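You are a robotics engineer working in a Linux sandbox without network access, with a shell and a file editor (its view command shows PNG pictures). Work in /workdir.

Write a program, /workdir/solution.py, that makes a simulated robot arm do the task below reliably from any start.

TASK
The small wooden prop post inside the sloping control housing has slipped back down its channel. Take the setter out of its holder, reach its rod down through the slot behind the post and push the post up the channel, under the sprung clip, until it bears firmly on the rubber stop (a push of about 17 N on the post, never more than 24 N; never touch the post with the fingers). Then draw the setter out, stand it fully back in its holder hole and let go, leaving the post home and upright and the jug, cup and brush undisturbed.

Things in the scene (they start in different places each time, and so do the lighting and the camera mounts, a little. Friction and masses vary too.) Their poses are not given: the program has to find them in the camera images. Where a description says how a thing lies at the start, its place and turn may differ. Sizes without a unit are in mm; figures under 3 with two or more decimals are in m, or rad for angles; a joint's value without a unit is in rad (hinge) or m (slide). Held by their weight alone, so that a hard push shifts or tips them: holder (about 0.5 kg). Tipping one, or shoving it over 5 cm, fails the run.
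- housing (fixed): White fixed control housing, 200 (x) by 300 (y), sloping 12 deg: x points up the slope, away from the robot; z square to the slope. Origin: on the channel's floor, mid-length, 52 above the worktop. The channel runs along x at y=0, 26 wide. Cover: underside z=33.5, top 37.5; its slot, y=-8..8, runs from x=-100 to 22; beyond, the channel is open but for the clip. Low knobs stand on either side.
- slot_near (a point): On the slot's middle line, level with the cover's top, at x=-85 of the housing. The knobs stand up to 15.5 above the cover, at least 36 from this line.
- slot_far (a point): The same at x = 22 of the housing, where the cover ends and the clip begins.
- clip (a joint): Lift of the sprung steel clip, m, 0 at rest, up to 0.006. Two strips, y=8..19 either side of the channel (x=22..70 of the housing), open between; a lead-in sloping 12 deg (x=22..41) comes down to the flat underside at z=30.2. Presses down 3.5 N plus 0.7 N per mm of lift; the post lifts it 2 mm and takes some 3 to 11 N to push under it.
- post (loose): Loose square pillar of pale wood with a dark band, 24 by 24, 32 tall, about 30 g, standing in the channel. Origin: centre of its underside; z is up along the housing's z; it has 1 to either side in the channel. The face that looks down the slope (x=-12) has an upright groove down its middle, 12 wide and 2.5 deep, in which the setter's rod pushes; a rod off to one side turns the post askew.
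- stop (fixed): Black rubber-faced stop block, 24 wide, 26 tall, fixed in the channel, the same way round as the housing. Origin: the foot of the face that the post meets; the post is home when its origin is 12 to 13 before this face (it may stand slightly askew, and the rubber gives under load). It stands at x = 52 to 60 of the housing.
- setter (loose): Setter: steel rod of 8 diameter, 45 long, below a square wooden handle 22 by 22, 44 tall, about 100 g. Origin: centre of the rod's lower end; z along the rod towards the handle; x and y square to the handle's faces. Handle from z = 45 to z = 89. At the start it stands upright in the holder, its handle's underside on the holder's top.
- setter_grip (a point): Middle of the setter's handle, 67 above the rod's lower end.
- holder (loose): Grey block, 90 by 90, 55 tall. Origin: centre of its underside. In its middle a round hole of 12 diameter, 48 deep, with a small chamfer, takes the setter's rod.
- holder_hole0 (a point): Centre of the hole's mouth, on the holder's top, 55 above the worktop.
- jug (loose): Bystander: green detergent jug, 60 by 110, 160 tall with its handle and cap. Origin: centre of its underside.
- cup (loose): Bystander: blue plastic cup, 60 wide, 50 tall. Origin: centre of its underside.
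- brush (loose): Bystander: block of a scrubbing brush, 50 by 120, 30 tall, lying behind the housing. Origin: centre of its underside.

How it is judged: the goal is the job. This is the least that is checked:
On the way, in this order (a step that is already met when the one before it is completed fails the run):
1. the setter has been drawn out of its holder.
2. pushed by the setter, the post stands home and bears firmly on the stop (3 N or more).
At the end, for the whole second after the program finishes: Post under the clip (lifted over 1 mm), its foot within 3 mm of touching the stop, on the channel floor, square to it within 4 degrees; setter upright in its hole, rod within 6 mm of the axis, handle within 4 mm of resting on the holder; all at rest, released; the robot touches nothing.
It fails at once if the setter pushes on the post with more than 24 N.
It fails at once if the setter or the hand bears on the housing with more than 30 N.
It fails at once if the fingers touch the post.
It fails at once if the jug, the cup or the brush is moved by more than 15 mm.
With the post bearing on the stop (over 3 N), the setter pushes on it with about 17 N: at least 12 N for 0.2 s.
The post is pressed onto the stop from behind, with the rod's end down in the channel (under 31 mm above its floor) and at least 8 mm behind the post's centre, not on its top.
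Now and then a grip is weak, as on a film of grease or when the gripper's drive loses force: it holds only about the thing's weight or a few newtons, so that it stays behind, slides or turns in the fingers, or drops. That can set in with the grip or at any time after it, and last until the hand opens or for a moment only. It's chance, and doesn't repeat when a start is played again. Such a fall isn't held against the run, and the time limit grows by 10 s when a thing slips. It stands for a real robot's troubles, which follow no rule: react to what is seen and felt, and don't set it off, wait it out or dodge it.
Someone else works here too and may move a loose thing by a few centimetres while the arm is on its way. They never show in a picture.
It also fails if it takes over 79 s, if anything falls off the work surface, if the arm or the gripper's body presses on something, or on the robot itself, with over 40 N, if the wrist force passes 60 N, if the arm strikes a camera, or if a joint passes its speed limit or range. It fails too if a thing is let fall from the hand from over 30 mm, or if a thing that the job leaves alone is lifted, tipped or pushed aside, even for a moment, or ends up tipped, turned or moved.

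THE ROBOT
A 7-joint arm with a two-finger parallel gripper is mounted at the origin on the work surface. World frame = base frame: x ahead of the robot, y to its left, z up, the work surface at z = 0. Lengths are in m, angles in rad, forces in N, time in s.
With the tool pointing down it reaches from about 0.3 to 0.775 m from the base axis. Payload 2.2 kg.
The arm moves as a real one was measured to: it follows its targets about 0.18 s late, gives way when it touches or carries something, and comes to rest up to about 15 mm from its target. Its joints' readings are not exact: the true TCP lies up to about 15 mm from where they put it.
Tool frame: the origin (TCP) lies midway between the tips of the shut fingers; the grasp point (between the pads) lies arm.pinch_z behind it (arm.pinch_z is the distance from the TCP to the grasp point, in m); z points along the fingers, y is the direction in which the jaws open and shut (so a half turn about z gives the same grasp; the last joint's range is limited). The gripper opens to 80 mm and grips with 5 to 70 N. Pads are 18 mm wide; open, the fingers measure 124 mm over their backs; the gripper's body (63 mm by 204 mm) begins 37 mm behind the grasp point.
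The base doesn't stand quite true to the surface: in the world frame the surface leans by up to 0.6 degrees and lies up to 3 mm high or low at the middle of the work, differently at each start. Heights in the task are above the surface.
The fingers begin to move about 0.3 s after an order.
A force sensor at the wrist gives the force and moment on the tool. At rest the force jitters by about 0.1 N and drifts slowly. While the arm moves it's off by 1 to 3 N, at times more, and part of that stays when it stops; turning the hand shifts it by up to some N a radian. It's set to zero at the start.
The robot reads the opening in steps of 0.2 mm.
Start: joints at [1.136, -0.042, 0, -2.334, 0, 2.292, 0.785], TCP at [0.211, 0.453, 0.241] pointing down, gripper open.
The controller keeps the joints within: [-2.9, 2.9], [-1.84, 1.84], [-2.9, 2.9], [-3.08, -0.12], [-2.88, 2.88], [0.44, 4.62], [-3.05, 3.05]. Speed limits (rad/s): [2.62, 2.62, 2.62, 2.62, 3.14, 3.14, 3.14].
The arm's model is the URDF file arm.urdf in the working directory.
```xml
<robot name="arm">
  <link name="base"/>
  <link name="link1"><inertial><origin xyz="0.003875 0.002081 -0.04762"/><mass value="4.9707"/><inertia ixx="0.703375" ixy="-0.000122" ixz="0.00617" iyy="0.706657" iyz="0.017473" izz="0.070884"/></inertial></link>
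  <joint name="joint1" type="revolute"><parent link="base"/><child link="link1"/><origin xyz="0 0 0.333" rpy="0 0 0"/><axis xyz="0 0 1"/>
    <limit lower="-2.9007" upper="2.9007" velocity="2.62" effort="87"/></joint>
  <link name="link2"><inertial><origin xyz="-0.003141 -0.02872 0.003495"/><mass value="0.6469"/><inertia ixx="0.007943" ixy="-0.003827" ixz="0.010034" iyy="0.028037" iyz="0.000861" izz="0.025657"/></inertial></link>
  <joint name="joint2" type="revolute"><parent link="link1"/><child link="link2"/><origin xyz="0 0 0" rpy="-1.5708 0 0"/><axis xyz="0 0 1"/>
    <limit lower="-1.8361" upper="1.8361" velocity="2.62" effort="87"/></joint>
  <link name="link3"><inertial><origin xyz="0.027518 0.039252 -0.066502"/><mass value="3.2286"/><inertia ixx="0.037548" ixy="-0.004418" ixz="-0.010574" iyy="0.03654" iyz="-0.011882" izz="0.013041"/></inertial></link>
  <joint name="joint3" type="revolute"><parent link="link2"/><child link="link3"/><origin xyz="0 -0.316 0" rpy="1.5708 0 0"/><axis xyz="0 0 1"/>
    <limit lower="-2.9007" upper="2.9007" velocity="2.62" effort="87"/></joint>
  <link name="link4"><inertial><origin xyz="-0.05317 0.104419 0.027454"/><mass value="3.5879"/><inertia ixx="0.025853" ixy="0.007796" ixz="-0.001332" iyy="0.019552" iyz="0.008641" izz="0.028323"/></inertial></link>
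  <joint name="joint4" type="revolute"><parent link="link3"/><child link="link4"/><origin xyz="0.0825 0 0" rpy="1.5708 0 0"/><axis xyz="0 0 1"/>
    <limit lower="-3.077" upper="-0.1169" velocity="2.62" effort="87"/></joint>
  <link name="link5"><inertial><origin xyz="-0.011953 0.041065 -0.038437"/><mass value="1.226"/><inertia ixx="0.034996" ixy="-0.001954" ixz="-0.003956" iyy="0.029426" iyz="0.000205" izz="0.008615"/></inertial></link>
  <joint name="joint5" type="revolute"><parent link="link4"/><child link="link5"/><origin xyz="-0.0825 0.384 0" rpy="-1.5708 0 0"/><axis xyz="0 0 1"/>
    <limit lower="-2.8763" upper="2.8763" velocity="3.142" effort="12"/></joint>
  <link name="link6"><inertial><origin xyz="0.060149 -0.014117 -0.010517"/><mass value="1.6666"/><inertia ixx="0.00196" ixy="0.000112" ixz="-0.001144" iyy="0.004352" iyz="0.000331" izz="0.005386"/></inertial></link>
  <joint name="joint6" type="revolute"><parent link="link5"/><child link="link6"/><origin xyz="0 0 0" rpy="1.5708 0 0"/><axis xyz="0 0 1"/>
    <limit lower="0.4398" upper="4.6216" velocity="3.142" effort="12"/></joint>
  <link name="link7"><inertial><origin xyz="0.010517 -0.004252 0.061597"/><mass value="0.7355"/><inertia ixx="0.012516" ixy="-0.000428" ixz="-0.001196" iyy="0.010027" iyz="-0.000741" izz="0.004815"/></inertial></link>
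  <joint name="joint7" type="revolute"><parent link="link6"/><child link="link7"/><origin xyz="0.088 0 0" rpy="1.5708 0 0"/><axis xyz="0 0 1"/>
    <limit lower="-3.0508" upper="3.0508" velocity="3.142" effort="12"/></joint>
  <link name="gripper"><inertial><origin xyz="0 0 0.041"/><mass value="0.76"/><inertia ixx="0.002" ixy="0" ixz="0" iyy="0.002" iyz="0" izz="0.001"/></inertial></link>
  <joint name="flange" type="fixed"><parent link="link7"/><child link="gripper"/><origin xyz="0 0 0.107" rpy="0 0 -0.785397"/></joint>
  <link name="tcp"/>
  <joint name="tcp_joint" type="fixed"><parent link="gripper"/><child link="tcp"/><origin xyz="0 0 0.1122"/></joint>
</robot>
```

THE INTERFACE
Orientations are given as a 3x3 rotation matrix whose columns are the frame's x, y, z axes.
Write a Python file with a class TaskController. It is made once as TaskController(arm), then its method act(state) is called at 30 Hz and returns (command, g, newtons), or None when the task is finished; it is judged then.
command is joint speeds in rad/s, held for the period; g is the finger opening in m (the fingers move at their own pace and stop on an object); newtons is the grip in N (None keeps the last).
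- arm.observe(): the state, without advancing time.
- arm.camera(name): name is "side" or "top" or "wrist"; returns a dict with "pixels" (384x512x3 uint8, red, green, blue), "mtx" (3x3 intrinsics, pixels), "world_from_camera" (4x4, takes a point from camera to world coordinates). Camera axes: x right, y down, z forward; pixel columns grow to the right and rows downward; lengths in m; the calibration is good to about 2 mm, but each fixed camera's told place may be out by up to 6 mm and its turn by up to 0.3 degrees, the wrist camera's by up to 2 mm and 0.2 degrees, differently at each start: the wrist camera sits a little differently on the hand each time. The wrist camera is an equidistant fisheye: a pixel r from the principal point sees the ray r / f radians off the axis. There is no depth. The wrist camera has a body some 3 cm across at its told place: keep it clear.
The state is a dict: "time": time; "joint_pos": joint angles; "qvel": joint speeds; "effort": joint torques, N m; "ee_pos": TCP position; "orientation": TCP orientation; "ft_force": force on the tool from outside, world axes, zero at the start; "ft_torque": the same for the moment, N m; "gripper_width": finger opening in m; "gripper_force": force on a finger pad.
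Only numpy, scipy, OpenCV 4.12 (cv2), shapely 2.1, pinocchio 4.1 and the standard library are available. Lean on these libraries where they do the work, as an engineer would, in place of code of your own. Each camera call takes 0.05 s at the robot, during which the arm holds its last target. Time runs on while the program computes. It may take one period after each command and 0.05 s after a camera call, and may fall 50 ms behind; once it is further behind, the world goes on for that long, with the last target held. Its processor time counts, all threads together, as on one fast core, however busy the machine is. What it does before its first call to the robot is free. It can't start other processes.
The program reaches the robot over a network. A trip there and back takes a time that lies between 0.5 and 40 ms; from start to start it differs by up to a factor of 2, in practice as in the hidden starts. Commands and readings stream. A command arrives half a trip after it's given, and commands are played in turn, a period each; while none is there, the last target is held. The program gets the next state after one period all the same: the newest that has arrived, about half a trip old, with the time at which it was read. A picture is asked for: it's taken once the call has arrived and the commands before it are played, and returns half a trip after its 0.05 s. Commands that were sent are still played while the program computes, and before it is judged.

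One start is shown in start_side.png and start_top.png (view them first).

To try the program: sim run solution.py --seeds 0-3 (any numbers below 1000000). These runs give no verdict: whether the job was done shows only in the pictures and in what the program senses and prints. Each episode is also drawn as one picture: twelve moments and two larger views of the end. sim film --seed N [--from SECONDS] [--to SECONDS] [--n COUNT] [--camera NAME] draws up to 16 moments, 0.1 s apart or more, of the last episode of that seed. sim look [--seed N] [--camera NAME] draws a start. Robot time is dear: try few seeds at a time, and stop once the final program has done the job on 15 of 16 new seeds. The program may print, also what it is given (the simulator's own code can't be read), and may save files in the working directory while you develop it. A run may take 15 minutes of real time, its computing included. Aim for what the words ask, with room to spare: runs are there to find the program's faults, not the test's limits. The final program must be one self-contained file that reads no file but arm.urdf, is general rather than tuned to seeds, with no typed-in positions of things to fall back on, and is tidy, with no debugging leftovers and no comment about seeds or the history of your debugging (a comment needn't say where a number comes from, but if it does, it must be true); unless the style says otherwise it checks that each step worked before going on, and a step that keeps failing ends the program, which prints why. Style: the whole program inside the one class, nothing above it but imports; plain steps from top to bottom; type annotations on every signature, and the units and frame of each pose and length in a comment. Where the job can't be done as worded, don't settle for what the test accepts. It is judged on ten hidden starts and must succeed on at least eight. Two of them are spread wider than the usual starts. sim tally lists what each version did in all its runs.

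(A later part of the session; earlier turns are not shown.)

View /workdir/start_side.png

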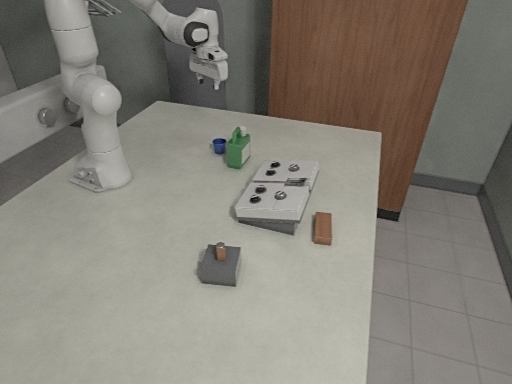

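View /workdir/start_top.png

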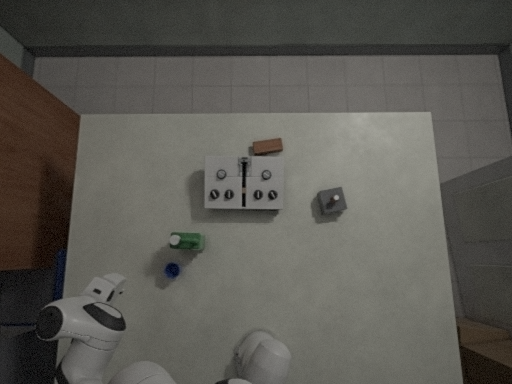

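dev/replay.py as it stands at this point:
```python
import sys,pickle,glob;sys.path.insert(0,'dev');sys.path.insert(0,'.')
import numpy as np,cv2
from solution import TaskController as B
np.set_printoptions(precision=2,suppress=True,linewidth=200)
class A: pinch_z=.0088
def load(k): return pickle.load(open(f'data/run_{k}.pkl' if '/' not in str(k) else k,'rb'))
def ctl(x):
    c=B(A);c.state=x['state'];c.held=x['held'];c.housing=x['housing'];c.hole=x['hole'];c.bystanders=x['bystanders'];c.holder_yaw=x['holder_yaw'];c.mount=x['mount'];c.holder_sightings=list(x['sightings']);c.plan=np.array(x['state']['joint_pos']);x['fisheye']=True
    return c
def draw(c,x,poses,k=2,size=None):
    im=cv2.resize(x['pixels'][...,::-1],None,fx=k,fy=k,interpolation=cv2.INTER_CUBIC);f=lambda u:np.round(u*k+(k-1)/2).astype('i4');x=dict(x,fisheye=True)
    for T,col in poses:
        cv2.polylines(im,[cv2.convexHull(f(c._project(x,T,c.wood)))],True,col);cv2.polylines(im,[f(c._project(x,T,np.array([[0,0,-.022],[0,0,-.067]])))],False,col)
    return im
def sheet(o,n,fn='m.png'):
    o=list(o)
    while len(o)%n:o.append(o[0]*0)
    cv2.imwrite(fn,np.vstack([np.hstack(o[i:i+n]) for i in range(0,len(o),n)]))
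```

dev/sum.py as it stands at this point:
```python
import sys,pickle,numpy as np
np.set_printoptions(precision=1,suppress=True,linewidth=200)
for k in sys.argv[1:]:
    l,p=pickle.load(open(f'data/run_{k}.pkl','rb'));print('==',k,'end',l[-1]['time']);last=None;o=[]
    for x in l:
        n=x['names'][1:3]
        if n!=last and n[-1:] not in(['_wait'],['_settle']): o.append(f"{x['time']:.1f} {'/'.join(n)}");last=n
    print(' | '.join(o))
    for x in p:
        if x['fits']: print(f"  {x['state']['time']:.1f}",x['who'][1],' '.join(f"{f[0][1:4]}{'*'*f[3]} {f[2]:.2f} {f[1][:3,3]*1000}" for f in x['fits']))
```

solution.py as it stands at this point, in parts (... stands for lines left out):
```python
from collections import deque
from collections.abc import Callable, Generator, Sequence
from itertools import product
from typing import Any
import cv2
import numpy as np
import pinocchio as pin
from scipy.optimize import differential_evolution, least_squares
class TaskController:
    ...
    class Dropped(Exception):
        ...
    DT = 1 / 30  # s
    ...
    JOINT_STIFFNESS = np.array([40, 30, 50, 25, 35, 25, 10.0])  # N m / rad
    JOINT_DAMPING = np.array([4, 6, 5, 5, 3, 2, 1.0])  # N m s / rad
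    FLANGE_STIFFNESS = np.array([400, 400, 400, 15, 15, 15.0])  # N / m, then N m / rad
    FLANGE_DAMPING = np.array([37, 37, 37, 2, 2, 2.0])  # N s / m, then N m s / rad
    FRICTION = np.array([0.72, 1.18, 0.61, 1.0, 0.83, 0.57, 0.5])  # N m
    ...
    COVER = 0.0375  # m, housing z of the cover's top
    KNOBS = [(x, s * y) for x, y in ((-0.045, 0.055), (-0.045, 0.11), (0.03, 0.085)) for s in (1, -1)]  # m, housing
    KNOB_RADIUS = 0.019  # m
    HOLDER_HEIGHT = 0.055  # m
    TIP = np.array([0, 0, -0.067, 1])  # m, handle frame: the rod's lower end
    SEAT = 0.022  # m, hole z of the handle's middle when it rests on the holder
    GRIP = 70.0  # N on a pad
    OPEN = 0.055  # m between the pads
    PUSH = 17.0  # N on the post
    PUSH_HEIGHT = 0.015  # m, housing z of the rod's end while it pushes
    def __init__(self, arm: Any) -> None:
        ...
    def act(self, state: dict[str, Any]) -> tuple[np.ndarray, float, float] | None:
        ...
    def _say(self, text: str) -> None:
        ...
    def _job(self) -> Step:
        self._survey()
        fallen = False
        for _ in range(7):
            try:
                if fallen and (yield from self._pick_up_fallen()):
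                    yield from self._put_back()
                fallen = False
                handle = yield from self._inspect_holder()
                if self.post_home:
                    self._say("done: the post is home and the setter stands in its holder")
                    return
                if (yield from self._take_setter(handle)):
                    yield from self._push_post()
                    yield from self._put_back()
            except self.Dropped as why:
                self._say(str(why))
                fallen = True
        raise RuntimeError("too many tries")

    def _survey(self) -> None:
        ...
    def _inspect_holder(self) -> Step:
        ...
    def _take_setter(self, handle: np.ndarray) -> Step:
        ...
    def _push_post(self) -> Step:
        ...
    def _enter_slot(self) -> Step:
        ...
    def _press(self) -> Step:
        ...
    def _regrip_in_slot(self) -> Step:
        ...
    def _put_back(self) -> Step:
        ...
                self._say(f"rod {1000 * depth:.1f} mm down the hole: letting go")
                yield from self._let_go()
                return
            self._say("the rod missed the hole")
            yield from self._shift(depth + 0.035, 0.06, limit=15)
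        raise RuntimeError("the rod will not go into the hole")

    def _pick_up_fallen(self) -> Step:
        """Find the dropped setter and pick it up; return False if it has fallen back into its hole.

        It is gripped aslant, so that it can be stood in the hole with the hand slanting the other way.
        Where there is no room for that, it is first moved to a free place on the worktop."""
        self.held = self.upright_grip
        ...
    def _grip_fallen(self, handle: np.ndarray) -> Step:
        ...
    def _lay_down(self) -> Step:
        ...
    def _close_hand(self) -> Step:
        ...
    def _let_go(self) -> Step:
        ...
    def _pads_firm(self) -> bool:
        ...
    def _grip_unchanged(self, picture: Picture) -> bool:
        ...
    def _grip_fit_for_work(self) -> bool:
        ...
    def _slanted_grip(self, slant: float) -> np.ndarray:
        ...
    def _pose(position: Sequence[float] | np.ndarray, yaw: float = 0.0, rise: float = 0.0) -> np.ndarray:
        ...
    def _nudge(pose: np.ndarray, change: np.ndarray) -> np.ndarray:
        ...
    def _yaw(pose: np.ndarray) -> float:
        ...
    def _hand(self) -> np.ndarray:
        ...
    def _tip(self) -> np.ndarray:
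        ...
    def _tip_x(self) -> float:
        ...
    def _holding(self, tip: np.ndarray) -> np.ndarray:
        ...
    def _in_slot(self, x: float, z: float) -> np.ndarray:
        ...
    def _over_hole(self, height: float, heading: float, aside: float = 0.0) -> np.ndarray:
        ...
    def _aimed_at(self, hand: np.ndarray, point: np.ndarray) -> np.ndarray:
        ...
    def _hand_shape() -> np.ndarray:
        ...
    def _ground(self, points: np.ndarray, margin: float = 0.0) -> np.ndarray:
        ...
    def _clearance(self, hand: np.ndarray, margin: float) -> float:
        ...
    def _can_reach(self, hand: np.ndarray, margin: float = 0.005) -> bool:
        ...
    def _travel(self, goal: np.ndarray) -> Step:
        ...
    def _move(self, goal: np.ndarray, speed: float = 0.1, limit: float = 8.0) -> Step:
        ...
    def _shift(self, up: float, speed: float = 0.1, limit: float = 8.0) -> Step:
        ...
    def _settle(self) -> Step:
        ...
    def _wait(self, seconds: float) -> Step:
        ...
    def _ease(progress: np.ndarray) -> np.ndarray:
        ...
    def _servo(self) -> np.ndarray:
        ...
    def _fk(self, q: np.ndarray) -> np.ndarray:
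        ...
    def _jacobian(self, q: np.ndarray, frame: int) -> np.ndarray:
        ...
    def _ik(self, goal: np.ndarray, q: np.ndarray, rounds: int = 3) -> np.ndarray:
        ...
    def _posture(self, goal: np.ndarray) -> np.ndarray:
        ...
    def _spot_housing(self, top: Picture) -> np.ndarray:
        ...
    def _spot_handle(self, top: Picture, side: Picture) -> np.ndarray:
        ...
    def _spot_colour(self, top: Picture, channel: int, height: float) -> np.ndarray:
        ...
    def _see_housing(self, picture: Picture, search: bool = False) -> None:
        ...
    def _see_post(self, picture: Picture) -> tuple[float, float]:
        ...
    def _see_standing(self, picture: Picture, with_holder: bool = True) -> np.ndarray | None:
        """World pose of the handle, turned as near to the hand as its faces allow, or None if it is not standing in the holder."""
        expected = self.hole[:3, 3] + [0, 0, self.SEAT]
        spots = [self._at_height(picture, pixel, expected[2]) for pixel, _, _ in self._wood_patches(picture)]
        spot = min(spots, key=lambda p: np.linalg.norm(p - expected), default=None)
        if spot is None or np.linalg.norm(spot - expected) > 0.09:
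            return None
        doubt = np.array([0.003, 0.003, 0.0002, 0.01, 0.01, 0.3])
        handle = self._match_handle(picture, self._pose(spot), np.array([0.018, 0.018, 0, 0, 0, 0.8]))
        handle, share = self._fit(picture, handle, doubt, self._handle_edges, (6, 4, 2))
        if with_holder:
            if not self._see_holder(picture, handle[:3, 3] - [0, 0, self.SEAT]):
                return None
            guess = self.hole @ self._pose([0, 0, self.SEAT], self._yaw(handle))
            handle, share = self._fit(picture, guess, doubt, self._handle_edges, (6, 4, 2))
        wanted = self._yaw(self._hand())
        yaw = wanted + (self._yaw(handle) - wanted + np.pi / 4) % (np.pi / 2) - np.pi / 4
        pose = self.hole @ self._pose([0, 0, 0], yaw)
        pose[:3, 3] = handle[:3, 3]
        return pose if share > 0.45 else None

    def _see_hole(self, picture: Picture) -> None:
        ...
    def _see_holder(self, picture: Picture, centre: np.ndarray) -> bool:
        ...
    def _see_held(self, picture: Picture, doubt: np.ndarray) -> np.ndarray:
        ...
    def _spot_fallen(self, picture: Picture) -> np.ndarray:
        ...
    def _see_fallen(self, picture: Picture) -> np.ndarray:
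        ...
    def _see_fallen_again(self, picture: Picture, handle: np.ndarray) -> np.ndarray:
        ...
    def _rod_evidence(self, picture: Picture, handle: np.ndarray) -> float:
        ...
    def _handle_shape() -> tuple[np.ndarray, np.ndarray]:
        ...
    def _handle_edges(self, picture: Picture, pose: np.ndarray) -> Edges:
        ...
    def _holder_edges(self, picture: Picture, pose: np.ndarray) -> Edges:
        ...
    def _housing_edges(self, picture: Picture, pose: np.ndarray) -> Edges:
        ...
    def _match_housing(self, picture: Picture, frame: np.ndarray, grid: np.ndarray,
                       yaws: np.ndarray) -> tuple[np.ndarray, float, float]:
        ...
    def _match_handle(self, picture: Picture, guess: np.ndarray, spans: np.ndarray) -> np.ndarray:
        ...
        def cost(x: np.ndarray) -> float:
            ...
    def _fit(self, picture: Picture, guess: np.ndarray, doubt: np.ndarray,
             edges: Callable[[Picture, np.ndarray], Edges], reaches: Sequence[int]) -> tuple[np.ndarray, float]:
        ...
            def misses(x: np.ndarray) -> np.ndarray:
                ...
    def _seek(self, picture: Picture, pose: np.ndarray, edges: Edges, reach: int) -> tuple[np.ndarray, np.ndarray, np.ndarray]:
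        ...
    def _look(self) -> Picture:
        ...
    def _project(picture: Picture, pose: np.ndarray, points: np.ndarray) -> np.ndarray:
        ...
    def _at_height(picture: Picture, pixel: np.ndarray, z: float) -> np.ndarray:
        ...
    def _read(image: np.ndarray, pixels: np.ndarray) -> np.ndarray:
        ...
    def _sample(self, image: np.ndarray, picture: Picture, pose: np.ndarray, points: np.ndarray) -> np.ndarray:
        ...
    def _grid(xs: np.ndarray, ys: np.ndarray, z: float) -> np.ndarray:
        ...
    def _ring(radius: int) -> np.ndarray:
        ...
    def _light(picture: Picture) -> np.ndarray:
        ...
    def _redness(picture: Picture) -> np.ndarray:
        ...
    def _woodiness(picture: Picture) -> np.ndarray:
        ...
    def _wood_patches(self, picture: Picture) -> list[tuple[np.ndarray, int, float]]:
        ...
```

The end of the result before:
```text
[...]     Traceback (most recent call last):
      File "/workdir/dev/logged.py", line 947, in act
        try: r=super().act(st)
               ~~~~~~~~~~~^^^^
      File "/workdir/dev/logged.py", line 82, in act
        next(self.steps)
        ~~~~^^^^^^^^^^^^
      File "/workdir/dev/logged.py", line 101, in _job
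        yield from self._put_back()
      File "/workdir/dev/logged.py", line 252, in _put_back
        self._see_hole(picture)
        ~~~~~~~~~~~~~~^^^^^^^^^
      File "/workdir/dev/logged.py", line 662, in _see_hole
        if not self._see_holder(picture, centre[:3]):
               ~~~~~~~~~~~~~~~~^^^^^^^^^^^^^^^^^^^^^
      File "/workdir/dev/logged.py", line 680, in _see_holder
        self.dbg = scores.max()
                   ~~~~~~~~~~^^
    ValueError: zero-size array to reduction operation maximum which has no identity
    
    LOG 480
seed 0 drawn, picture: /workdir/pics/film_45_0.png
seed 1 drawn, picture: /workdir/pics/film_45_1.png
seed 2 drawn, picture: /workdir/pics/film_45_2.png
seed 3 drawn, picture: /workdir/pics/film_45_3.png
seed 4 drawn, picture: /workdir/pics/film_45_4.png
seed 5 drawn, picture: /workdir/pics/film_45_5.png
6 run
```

```bash
cd /workdir; mkdir -p data/f1; cp data/run_{24222,15544,22229,14815,46586,480}.pkl data/f1/; cat > dev/v_rec.py <<'E'
from replay import *
o=[]
for k in sys.argv[1:]:
    l,p=load(k);on=False
    for x in p:
        on|='_pick_up_fallen' in x['who']
        if not on: continue
        c=ctl(x);hand=x['world_from_camera']@np.linalg.inv(x['mount'])
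        fs=[q for q in x['fits'] if q[0]=='_handle_edges'];ps=[((hand@q[1] if q[3] else q[1]),(0,255,255)) for q in fs[-1:]]
        if len(fs)>=4: q=max(fs[-5:],key=lambda q:q[2]+c._rod_evidence(x,q[1]));ps=[(q[1],(0,255,0))]
        im=draw(c,x,ps,1)[:,30:-30].copy();cv2.putText(im,f"{k[-9:]} {x['state']['time']:.1f} {x['who'][1]} "+' '.join(f'{q[2]:.1f}' for q in x['fits']),(2,12),0,.45,(0,0,255));o.append(im)
for i in range(0,len(o),16): sheet(o[i:i+16],4,f'r{i//16}.png')
print(len(o))
E
python3 dev/v_rec.py 24222 15544 22229 14815 46586 480; python3 - <<'E'
import pickle
l,p=pickle.load(open('/workdir/data/run_46586.pkl','rb'))
print([(round(x['time'],1),round(x['gripper_force'])) for x in l if 6<x['time']<18][::5])
E
python3 dev/sum.py 46586 | head -22
```

View /workdir/r0.png

View /workdir/r1.png

```text
25
[(6.0, 0), (6.2, 0), (6.3, 0), (6.5, 0), (6.7, 0), (6.9, 0), (7.1, 0), (7.2, 0), (7.4, 1), (7.6, 70), (7.8, 6), (8.0, 6), (8.1, 0), (8.3, 0), (8.4, 0), (8.6, 0), (8.8, 0), (8.9, 0), (9.1, 0), (9.3, 0), (9.4, 0), (9.6, 0), (9.8, 0), (9.9, 0), (10.1, 0), (10.3, 0), (10.4, 0), (10.6, 0), (10.8, 0), (10.9, 0), (11.1, 0), (11.3, 0), (11.4, 0), (11.7, 0), (11.8, 0), (12.0, 0), (12.2, 0), (12.3, 0), (12.5, 0), (12.7, 0), (12.8, 0), (13.0, 0), (13.2, 0), (13.4, 0), (13.6, 0), (13.7, 0), (13.9, 0), (14.1, 0), (14.2, 0), (14.4, 0), (14.6, 0), (14.8, 0), (14.9, 0), (15.1, 0), (15.3, 0), (15.4, 0), (15.6, 0), (15.8, 0), (16.0, 0), (16.2, 0), (16.3, 0), (16.5, 67), (16.7, 5), (16.9, 5), (17.1, 5), (17.2, 0), (17.4, 0), (17.6, 0), (17.7, 0), (17.9, 0)]
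== 46586 end 48.675
0.0 _inspect_holder/_travel | 2.4 _take_setter/_move | 6.7 _take_setter/_close_hand | 7.8 _take_setter/_let_go | 9.4 _inspect_holder/_travel | 11.5 _take_setter/_move | 15.6 _take_setter/_close_hand | 16.8 _take_setter/_let_go | 18.3 _inspect_holder/_travel | 20.2 _take_setter/_move | 24.2 _take_setter/_close_hand | 25.3 _take_setter/_shift | 26.8 _push_post/_travel | 28.8 _push_post/_enter_slot | 32.0 _push_post/_press | 40.4 _push_post/_move | 41.4 _put_back/_travel | 43.6 _pick_up_fallen/_let_go | 45.2 _pick_up_fallen/_travel | 48.7 
  0.0 _survey hou 1.00 [658.1 -28.8  51.6]
  2.4 _inspect_holder han 0.55 [615.2 283.4  77. ] hol 0.65 [615.6 286.1  65.8] han 0.96 [614.8 286.3  87.8]
  4.2 _take_setter han 0.90 [613.1 286.4  87.8] hol 0.77 [613.9 286.7  65.6] han 0.90 [613.1 286.4  87.7]
  5.3 _take_setter han 0.84 [612.3 287.3  87.7] hol 0.73 [612.9 287.6  65.5] han 0.90 [612.2 287.3  87.6]
  6.7 _take_setter han 0.82 [611.6 288.   87.6]
  7.6 _close_hand han* 0.93 [-0.   1.3 -8. ]
  11.5 _inspect_holder han 0.86 [617.  284.1  87.6] hol 0.65 [615.9 285.2  65.5] han 0.95 [617.  284.1  87.6]
  13.2 _take_setter han 0.96 [615.  286.2  87.6] hol 0.80 [614.8 287.9  66.5] han 0.96 [615.1 286.2  87.6]
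  14.3 _take_setter han 0.74 [613.6 287.5  87.7] hol 0.77 [613.8 288.7  65.9] han 0.72 [613.8 287.6  87.8]
  15.6 _take_setter han 0.86 [613.5 288.6  87.6]
  16.6 _close_hand han* 0.86 [ 0.9  1.  -7.9]
  20.2 _inspect_holder han 0.95 [617.  284.9  87.7] hol 0.65 [615.9 284.8  64.8] han 0.98 [617.1 284.9  87.7]
  21.8 _take_setter han 1.00 [615.7 286.7  87.6] hol 0.78 [614.9 287.6  66.2] han 1.00 [615.8 286.8  87.7]
  22.9 _take_setter han 0.91 [614.9 288.1  87.7] hol 0.80 [613.8 288.6  65.7] han 0.95 [615.  288.1  87.8]
  24.2 _take_setter han 0.88 [614.2 289.2  87.6]
  25.2 _close_hand han* 0.88 [ 1.   1.  -8.1]
  26.0 _take_setter han* 0.89 [ 0.6  0.9 -7. ]
  28.9 _enter_slot hou 0.83 [673.1 -30.8  64.9] han* 0.91 [-0.1  1.1 -6.7]
  30.0 _enter_slot hou 0.73 [672.5 -30.   64.7] han* 0.88 [ 0.   1.1 -6.8]
  32.0 _grip_fit_for_work han* 0.86 [-0.4  1.  -6.2]
```

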